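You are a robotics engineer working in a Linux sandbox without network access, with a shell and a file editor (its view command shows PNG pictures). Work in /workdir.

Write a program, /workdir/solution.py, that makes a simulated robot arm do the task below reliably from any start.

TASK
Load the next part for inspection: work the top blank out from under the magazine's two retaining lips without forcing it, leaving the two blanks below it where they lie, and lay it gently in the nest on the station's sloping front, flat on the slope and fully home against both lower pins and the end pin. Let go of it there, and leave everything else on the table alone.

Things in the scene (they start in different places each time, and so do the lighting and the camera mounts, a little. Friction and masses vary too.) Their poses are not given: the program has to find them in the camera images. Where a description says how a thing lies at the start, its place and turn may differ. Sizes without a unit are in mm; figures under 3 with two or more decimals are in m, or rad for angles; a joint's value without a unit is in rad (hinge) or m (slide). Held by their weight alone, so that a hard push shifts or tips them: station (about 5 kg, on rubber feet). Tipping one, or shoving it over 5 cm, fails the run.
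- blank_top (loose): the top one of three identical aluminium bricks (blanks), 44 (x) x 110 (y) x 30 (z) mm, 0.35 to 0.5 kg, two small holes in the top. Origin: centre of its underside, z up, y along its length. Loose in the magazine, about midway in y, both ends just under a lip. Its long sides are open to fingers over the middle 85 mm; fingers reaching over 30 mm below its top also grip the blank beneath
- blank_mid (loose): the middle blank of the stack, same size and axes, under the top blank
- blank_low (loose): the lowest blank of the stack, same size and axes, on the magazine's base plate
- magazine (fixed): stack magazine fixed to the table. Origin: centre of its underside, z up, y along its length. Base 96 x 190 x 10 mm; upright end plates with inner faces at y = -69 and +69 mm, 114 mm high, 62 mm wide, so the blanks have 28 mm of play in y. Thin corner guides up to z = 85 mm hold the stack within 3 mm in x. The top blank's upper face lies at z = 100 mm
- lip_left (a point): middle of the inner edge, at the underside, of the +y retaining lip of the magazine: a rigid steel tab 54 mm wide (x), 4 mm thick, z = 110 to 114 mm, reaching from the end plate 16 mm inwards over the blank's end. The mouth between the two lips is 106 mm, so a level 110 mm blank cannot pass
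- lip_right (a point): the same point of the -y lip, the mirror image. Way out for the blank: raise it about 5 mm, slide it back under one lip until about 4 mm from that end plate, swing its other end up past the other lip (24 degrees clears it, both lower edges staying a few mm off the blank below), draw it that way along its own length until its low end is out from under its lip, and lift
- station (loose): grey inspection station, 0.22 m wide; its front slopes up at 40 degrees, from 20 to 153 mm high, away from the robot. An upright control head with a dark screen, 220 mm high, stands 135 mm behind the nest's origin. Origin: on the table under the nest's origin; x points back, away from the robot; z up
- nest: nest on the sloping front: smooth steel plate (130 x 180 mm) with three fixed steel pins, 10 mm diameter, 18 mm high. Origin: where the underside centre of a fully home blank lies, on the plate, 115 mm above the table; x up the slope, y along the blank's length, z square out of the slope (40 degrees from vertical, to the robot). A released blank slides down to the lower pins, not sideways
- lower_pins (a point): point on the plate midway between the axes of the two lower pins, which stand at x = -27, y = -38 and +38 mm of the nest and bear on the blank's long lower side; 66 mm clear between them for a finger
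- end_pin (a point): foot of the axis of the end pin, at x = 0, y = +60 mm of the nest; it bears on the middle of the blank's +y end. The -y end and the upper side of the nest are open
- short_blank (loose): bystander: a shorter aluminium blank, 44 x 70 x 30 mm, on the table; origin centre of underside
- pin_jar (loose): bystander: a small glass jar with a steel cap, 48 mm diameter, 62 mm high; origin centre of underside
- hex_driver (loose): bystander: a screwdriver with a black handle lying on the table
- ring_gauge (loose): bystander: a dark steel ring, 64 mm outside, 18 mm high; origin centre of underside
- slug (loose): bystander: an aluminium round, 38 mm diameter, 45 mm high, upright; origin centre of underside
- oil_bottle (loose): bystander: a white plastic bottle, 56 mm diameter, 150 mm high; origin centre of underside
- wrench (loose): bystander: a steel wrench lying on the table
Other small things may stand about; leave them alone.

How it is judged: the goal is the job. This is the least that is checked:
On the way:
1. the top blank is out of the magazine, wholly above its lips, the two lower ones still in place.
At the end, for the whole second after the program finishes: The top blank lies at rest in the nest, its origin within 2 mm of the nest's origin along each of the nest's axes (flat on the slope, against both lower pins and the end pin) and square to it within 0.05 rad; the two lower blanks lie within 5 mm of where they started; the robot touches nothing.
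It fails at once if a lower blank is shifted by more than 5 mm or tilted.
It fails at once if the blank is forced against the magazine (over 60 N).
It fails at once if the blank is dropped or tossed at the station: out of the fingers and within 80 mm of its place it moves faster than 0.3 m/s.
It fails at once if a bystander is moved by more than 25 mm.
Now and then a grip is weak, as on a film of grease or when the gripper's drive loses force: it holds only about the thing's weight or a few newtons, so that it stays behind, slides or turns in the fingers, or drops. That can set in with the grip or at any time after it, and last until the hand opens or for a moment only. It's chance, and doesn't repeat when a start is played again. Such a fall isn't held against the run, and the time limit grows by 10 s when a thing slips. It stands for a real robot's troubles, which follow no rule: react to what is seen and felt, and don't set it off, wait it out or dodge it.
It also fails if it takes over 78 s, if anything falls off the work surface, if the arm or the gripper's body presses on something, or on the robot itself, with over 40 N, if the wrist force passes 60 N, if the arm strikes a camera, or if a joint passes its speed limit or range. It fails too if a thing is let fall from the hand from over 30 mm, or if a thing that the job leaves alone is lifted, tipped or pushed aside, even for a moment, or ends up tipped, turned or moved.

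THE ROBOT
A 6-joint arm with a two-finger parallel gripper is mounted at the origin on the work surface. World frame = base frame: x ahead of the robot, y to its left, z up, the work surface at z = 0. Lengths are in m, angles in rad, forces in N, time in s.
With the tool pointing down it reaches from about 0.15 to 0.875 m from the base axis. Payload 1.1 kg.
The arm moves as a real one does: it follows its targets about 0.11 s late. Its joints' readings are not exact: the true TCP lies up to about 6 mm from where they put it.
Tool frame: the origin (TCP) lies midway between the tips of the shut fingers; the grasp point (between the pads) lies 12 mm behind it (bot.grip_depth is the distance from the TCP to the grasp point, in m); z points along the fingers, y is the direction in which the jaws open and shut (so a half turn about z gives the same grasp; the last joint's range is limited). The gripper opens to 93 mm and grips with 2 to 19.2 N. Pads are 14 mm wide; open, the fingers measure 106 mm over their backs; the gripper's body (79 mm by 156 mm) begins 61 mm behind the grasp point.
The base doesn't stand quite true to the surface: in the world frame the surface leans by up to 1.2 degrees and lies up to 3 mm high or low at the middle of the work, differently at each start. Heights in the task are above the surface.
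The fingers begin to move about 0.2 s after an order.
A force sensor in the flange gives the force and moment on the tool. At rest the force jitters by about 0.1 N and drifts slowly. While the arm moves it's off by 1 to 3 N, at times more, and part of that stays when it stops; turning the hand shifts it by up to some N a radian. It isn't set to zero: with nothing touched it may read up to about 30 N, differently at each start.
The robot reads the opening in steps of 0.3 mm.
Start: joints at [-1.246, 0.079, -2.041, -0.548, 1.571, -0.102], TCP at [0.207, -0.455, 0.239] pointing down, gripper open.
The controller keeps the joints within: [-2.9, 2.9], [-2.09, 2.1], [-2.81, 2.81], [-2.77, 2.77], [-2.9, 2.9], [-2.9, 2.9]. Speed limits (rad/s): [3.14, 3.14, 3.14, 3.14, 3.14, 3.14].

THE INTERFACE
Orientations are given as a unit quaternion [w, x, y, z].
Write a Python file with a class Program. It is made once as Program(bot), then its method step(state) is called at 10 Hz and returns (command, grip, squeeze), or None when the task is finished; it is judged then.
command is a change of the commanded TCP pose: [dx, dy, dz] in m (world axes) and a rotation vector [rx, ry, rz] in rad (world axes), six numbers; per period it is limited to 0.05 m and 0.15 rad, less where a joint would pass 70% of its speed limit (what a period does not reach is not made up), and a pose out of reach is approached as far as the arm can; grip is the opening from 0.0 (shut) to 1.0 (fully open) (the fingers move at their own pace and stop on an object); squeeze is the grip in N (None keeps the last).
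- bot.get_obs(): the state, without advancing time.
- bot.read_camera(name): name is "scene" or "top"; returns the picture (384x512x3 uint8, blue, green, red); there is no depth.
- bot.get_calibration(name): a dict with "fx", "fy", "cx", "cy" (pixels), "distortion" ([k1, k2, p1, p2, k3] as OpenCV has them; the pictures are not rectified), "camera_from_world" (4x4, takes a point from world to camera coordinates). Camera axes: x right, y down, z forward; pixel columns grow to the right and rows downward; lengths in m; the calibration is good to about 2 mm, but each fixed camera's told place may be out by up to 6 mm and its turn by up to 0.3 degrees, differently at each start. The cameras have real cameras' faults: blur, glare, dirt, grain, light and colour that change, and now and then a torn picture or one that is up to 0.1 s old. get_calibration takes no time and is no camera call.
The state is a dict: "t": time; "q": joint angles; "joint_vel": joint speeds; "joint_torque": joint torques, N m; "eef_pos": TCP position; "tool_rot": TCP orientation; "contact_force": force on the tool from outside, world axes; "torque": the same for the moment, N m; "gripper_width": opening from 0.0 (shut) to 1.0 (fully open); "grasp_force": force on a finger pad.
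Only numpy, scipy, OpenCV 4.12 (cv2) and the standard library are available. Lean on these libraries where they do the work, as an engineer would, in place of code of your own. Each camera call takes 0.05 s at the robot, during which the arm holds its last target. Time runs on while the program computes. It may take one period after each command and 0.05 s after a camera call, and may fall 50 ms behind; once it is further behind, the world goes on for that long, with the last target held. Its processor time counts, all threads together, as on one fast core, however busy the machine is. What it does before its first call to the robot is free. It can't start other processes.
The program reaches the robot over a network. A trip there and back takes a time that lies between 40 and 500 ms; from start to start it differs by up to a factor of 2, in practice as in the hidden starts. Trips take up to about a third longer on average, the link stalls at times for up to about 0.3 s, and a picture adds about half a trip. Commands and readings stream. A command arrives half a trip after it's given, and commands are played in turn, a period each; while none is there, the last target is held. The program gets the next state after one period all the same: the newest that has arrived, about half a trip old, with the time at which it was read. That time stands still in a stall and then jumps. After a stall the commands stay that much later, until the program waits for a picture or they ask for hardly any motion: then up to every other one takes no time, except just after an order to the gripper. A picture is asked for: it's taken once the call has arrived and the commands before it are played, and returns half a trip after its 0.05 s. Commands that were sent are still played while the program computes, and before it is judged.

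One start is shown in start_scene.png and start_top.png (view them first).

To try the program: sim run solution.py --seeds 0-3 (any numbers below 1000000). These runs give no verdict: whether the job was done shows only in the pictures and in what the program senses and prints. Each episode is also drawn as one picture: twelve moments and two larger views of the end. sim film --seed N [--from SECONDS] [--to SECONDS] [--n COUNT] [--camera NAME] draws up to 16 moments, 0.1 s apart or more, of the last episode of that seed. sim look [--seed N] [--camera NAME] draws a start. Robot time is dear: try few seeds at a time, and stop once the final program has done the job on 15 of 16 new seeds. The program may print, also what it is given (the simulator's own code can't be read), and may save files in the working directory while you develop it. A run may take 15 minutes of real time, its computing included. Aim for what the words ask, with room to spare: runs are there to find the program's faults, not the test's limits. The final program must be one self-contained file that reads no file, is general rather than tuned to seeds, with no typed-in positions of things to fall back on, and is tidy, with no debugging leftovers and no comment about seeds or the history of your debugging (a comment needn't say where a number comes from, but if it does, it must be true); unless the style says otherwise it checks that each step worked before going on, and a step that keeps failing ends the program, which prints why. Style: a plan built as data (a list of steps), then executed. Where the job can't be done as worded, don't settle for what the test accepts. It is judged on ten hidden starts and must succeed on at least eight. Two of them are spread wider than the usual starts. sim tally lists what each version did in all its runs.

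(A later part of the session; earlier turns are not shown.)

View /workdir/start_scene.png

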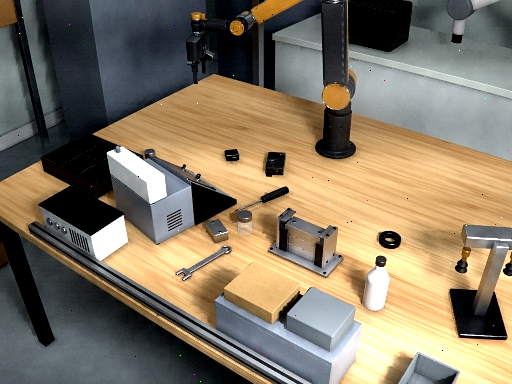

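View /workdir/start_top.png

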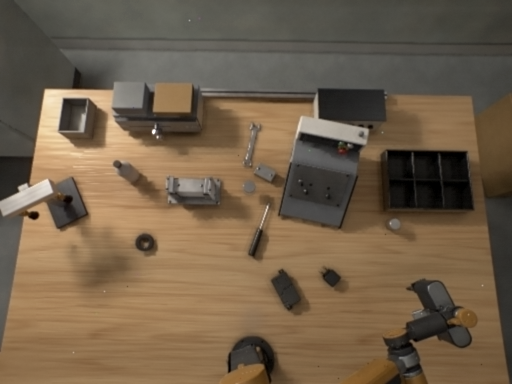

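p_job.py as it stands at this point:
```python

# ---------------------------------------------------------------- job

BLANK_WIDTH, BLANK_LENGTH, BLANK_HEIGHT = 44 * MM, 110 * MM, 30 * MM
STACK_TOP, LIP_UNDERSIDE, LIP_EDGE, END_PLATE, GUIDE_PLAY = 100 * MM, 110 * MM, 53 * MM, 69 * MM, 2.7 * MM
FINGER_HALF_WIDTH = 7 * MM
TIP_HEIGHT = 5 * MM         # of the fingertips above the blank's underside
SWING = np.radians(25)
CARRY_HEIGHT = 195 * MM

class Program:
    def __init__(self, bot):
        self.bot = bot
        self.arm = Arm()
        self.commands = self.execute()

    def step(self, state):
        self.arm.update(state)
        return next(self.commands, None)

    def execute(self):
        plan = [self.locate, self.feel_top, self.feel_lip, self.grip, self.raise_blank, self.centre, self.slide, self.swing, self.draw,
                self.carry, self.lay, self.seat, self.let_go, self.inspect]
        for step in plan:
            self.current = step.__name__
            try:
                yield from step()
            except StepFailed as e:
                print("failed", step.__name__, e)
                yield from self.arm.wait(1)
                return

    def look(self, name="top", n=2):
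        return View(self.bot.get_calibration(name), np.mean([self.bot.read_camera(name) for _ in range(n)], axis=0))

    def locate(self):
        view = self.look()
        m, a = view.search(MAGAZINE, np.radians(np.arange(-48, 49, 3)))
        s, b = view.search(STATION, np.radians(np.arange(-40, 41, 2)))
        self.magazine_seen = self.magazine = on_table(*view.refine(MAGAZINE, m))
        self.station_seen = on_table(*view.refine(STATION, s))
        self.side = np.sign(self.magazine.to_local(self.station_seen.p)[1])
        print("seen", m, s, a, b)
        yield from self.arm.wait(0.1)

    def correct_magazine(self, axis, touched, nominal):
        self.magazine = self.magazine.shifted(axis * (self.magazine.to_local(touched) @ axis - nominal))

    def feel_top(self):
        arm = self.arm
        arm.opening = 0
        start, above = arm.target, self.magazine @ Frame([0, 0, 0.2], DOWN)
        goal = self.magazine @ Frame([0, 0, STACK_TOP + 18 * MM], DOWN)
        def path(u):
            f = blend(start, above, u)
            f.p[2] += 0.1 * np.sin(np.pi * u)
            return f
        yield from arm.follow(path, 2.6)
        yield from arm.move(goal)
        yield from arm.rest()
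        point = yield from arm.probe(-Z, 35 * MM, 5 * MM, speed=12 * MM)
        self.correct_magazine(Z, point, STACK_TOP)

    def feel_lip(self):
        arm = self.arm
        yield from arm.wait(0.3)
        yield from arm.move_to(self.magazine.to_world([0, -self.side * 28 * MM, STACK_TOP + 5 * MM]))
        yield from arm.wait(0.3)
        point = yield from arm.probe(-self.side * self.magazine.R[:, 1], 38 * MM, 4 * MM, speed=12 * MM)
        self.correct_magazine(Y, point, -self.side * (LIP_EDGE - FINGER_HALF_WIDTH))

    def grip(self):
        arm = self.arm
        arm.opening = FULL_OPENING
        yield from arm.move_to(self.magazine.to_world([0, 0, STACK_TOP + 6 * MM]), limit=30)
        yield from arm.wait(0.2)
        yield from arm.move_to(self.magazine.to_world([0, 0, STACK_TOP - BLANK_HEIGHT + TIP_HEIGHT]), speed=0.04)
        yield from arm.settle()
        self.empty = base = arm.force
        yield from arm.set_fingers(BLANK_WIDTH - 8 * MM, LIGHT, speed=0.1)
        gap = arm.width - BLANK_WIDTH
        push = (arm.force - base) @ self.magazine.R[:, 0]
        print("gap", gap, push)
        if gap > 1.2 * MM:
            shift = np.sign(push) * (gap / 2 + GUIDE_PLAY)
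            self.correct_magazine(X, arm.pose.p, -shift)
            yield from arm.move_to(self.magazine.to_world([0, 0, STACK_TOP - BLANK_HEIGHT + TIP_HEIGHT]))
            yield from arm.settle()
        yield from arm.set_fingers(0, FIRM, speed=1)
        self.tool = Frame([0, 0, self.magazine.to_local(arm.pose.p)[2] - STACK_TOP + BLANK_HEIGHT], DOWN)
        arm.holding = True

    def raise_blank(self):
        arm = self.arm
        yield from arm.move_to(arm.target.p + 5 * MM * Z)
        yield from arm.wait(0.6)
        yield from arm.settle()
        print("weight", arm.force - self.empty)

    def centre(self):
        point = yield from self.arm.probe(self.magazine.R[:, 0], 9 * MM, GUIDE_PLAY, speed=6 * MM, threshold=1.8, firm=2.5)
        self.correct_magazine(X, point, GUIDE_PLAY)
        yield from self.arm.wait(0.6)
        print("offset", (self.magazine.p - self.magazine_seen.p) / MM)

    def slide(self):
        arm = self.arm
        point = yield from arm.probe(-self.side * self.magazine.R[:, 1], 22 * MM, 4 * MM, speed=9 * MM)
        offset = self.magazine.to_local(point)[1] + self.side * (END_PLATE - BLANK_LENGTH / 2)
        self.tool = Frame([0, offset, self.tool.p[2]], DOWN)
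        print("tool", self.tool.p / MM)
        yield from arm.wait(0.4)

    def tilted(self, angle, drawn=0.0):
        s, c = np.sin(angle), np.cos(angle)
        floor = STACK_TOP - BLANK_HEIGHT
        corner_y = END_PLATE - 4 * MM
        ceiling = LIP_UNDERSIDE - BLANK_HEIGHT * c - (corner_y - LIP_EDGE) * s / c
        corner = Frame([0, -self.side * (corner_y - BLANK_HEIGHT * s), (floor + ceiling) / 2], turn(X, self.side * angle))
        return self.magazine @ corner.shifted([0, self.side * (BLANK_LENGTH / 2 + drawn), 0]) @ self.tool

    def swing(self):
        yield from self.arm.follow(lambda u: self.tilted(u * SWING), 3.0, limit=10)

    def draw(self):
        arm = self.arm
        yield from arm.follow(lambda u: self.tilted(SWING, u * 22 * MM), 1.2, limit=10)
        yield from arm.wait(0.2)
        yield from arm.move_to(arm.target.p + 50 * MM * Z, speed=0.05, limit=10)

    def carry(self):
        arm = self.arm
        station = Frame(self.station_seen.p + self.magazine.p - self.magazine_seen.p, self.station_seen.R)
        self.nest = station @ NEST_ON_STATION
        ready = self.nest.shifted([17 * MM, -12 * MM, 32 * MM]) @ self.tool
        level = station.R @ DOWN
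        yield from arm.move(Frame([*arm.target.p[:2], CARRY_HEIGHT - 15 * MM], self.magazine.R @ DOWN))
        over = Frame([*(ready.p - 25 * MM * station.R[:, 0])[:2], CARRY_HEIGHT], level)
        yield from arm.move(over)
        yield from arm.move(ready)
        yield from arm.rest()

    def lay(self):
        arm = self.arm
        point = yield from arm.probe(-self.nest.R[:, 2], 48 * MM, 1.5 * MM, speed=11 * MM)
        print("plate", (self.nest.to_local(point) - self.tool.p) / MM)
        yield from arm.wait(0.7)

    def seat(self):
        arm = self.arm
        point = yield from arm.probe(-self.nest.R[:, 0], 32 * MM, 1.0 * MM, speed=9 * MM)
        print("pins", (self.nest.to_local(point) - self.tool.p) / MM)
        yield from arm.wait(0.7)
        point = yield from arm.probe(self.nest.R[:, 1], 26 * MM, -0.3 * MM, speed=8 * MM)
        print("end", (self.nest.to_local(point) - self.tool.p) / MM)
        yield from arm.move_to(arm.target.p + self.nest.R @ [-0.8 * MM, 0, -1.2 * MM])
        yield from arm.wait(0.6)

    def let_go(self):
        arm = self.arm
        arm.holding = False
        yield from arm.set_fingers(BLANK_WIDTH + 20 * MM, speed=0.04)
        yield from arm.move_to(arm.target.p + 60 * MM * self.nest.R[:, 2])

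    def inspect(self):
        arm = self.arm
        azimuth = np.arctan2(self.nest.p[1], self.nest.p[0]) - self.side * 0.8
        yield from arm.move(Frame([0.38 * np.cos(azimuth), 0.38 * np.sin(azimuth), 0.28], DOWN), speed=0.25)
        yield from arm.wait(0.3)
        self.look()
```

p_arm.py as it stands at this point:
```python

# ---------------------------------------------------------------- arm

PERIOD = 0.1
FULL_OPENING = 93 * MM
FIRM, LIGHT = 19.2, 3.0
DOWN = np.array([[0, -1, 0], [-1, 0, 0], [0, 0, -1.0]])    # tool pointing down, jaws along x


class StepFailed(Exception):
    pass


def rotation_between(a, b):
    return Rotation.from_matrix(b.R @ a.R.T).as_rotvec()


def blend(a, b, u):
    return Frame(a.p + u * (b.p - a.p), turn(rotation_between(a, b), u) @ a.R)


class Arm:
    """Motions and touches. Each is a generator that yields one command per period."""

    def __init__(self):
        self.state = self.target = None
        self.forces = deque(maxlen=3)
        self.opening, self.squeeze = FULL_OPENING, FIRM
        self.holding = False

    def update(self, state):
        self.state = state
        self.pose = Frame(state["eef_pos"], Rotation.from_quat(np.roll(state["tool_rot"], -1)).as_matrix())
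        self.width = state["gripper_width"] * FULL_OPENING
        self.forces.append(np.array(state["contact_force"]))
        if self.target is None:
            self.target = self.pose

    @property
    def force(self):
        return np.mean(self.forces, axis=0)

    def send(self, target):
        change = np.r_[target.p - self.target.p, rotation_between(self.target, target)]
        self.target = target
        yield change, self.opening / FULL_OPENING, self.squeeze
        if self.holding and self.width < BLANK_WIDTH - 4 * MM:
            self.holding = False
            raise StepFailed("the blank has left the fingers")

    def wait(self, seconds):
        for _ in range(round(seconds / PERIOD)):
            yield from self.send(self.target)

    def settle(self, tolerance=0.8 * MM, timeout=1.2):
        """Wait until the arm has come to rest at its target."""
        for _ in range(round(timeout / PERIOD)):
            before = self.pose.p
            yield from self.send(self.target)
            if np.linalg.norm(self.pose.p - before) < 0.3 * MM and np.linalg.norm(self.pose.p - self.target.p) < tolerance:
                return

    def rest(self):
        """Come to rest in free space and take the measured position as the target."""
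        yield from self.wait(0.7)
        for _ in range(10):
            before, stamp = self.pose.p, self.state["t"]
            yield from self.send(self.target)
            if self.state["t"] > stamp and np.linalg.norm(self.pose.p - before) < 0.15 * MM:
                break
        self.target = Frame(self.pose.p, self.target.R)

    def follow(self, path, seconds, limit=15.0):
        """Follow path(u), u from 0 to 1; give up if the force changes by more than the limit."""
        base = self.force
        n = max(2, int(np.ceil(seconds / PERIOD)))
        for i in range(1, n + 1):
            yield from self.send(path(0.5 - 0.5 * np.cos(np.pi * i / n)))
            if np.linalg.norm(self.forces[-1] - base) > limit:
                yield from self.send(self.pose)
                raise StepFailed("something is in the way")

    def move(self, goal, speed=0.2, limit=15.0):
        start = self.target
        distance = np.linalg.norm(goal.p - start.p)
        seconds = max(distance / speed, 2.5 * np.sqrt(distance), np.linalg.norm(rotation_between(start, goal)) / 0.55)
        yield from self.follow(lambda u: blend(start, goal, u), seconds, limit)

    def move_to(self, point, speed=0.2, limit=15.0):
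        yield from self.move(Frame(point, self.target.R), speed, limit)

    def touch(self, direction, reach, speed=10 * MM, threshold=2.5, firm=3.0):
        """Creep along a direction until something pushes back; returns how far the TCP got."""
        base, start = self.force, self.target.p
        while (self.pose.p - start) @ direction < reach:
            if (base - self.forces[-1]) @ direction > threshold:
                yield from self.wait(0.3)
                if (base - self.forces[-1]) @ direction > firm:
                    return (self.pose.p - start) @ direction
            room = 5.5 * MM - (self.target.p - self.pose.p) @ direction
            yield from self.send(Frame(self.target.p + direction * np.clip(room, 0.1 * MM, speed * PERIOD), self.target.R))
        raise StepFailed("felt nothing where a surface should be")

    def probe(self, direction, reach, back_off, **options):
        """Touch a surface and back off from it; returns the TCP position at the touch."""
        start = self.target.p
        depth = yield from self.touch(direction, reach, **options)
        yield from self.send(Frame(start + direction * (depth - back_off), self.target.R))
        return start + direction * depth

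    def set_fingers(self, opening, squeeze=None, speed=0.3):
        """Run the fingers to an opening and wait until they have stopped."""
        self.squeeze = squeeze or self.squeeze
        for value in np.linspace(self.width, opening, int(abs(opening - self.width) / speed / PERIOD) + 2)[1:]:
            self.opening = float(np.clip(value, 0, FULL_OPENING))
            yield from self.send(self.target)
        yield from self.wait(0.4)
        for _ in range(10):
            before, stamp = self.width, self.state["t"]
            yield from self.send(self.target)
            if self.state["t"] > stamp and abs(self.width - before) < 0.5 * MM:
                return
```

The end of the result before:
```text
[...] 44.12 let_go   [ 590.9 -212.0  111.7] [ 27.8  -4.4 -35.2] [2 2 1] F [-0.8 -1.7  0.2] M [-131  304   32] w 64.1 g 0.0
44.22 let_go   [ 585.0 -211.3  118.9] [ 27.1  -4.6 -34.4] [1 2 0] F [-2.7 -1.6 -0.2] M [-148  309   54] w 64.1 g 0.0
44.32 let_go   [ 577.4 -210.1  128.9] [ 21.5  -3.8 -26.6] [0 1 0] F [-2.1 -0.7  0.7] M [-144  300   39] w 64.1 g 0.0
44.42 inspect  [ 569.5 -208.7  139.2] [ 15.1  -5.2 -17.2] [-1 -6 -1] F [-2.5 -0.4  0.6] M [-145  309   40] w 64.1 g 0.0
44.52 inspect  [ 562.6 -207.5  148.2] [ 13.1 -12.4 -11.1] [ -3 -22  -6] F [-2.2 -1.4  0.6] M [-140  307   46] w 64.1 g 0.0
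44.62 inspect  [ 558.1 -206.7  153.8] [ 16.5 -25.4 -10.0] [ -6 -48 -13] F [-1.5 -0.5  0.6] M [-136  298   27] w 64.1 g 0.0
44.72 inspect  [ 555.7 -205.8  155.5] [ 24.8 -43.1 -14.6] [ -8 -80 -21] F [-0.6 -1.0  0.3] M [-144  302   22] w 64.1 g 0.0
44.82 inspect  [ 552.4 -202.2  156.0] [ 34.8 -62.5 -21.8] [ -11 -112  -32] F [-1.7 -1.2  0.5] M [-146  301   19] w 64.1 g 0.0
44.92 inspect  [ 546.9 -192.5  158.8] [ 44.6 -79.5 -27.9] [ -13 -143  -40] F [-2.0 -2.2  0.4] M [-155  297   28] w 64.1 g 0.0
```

```bash
cd /workdir; python3 - <<'E'
s=open('p_job.py').read()
s=s.replace("""        point = yield from arm.probe(-self.nest.R[:, 2], 48 * MM, 1.5 * MM, speed=11 * MM)""","""        yield from arm.move_to(arm.target.p - 22 * MM * self.nest.R[:, 2], speed=0.025, limit=6)
        point = yield from arm.probe(-self.nest.R[:, 2], 26 * MM, 1.5 * MM, speed=6 * MM)""")
s=s.replace("        self.look()\n","        self.look()\n        self.look('scene',1)\n")
open('p_job.py','w').write(s)
s=open('p_arm.py').read()
s=s.replace("""                yield from self.wait(0.3)
                if (base - self.forces[-1]) @ direction > firm:
                    return (self.pose.p - start) @ direction
""","""                yield from self.wait(0.1)
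                if (base - self.forces[-1]) @ direction > firm:
                    return (self.pose.p - start) @ direction
""").replace("threshold=2.5, firm=3.0","threshold=2.2, firm=3.5")
open('p_arm.py','w').write(s)
E
cat p_vision.py p_arm.py p_job.py dev_tail.py > dev.py; sim run dev.py --seeds 3-10 | grep -v drawn
```

```text
seed 3: ran (43.72 s, 0.79 s of it while the program computed)
  peaks (forces smoothed over 0.04 s; joint_speed as a share of its limit): {'wrist_N': 20.81, 'joint_speed': 0.57}
  printed:
    seen [ 0.538      -0.164       0.26179939] [0.556      0.22       0.13962634] 0.64088494 0.79764146
    gap -3.6726804123705936e-05 0.09418470135976756
    weight [ 0.12577596 -0.38244988 -3.72984959]
    offset [-4.16623012  5.37425727 -7.93488687]
    tool [ 0.         -0.89227993  4.84070834]
    plate [ 17.16621806 -12.0096104    0.34376781]
    pins [  2.76145598 -12.0096104    1.84376781]
    end [ 3.76145598 -6.87769217  1.84376781]
    KEY 30112 locate@0.0 feel_top@1.2 feel_lip@8.1 grip@10.7 raise_blank@14.4 centre@15.4 slide@16.6 swing@19.3 draw@22.3 carry@24.7 lay@29.4 seat@33.1 let_go@38.0 inspect@39.8
seed 4: ran (45.69 s, 0.74 s of it while the program computed)
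  peaks (forces smoothed over 0.04 s; joint_speed as a share of its limit): {'wrist_N': 21.78, 'joint_speed': 0.52}
  printed:
    seen [ 0.52       -0.266       0.20943951] [0.55       0.265      0.17453293] 0.5650538 0.82605356
    gap 0.00024690721649485436 0.2789941040241362
    weight [ 0.98504102 -0.47574048 -4.50445675]
    offset [1.56402383 3.08662066 0.01548329]
    tool [ 0.         -1.20824762  4.99672034]
    plate [ 17.10848309 -12.01995945  -2.71188827]
    pins [ -0.91581594 -12.01995945  -1.21188827]
    end [ 0.08418406 -6.60358725 -1.21188827]
    KEY 34275 locate@0.0 feel_top@1.2 feel_lip@7.5 grip@10.4 raise_blank@14.1 centre@15.1 slide@17.0 swing@19.6 draw@22.6 carry@25.0 lay@30.4 seat@34.6 let_go@39.8 inspect@41.6
seed 5: ran (43.03 s, 0.75 s of it while the program computed)
  peaks (forces smoothed over 0.04 s; joint_speed as a share of its limit): {'wrist_N': 14.34, 'joint_speed': 0.51}
  printed:
    seen [ 0.499      -0.095       0.26179939] [0.589      0.223      0.03490659] 0.5348511 0.6905348
    gap -3.6726804123705936e-05 -0.6298833605313263
    weight [-0.61136727  0.2306575  -4.92298023]
    offset [-0.61365802 -0.96940243 -6.45842768]
    tool [0.         1.55177762 4.81487031]
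    plate [ 16.91446248 -11.99311174   3.4337279 ]
    pins [  3.00379617 -11.99311174   4.9337279 ]
    end [ 4.00379617 -4.54828063  4.9337279 ]
    KEY 51780 locate@0.0 feel_top@1.1 feel_lip@7.8 grip@10.9 raise_blank@14.5 centre@15.4 slide@16.9 swing@19.2 draw@22.2 carry@24.6 lay@29.2 seat@32.3 let_go@37.3 inspect@39.1
seed 6: ran (43.83 s, 0.82 s of it while the program computed)
  peaks (forces smoothed over 0.04 s; joint_speed as a share of its limit): {'wrist_N': 13.89, 'joint_speed': 0.51}
  printed:
    seen [ 0.622      -0.107       0.31415927] [ 0.559       0.238      -0.03490659] 0.5637709 0.7553356
    gap 0.00024690721649485436 -0.1250318821578085
    weight [-0.13006633  0.30888408 -4.9764317 ]
    offset [-2.02922918  0.96443311 -3.60521396]
    tool [ 0.         -1.38989653  4.90800497]
    plate [ 17.24175952 -12.01531637  -0.55218734]
    pins [  3.67674493 -12.01531637   0.94781266]
    end [ 4.67674493 -5.96680249  0.94781266]
    KEY 22679 locate@0.0 feel_top@1.3 feel_lip@7.8 grip@10.7 raise_blank@14.3 centre@15.3 slide@16.6 swing@19.3 draw@22.3 carry@24.7 lay@29.3 seat@33.1 let_go@38.0 inspect@39.8
seed 7: ran (44.19 s, 0.64 s of it while the program computed)
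  peaks (forces smoothed over 0.04 s; joint_speed as a share of its limit): {'wrist_N': 12.82, 'joint_speed': 0.48}
  printed:
    seen [ 0.529      -0.287      -0.15707963] [0.598      0.262      0.10471976] 0.5294814 0.79214954
    gap -3.6726804123705936e-05 1.153725860612887
    weight [ 0.01718517 -0.37921748 -5.09895339]
    offset [-1.85345217  0.80698279 -8.00911928]
    tool [ 0.         -0.37026621  4.88205567]
    plate [ 17.09939516 -12.03010499   5.5976177 ]
    pins [  6.95115039 -12.03010499   7.0976177 ]
    end [ 7.95115039 -6.35583555  7.0976177 ]
    KEY 40125 locate@0.0 feel_top@1.1 feel_lip@8.0 grip@11.0 raise_blank@14.8 centre@15.9 slide@17.2 swing@19.8 draw@22.8 carry@25.3 lay@30.8 seat@33.6 let_go@38.1 inspect@39.9
seed 8: ran (46.4 s, 1.07 s of it while the program computed)
  peaks (forces smoothed over 0.04 s; joint_speed as a share of its limit): {'wrist_N': 16.1, 'joint_speed': 0.48}
  printed:
    seen [0.517      0.298      0.15707963] [ 0.619      -0.242      -0.03490659] 0.5695571 0.7432278
    gap 0.00024690721649485436 -4.91608346884471
    weight [-0.45698082 -0.03250768 -3.63489265]
    offset [-3.22575331  0.27037573 -4.92780224]
    tool [ 0.         -0.54217186  4.64855167]
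    plate [ 17.11391803 -12.05314063  -1.34631378]
    pins [  1.1849301  -12.05314063   0.15368622]
    end [2.1849301  0.49310263 0.15368622]
    KEY 38099 locate@0.0 feel_top@1.4 feel_lip@8.2 grip@11.4 raise_blank@15.1 centre@16.1 slide@17.2 swing@19.6 draw@22.6 carry@25.0 lay@30.6 seat@34.6 let_go@40.6 inspect@42.4
seed 9: ran (46.05 s, 1.05 s of it while the program computed)
  peaks (forces smoothed over 0.04 s; joint_speed as a share of its limit): {'wrist_N': 12.63, 'joint_speed': 0.49}
  printed:
    seen [0.568      0.166      0.26179939] [ 0.586      -0.194      -0.03490659] 0.5734415 0.70042354
    gap 0.013294072164948462 -6.333953828748442
    weight [-0.23893384  0.33146148 -5.29638053]
    offset [-9.71423305 -3.32987345 -6.4749736 ]
    tool [ 0.         -1.80099955  4.75954331]
    plate [ 17.06346915 -11.97421157  -0.37470172]
    pins [  3.00634392 -11.97421157   1.12529828]
    end [ 4.00634392 -1.44194577  1.12529828]
    KEY 26052 locate@0.0 feel_top@1.5 feel_lip@8.2 grip@11.2 raise_blank@16.3 centre@17.2 slide@18.7 swing@21.0 draw@24.0 carry@26.4 lay@31.1 seat@34.9 let_go@40.3 inspect@42.1
seed 10: ran (44.56 s, 0.98 s of it while the program computed)
  peaks (forces smoothed over 0.04 s; joint_speed as a share of its limit): {'wrist_N': 13.97, 'joint_speed': 0.46}
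  printed:
    seen [ 0.556      -0.158       0.20943951] [0.616 0.271 0.   ] 0.60664564 0.79903203
    gap 0.00024690721649485436 0.13999810877521293
    weight [ 0.20203822  0.11716658 -3.93600098]
    offset [-2.51543598  2.46164301 -4.07757602]
    tool [0.         0.12572593 4.83858072]
    plate [ 17.16875321 -12.00332131   0.59433764]
    pins [  1.90754913 -12.00332131   2.09433764]
    end [ 2.90754913 -6.73459328  2.09433764]
    KEY 24646 locate@0.0 feel_top@1.5 feel_lip@8.1 grip@10.9 raise_blank@14.5 centre@15.5 slide@16.8 swing@19.3 draw@22.3 carry@24.7 lay@29.6 seat@33.3 let_go@38.4 inspect@40.2
8 run
```

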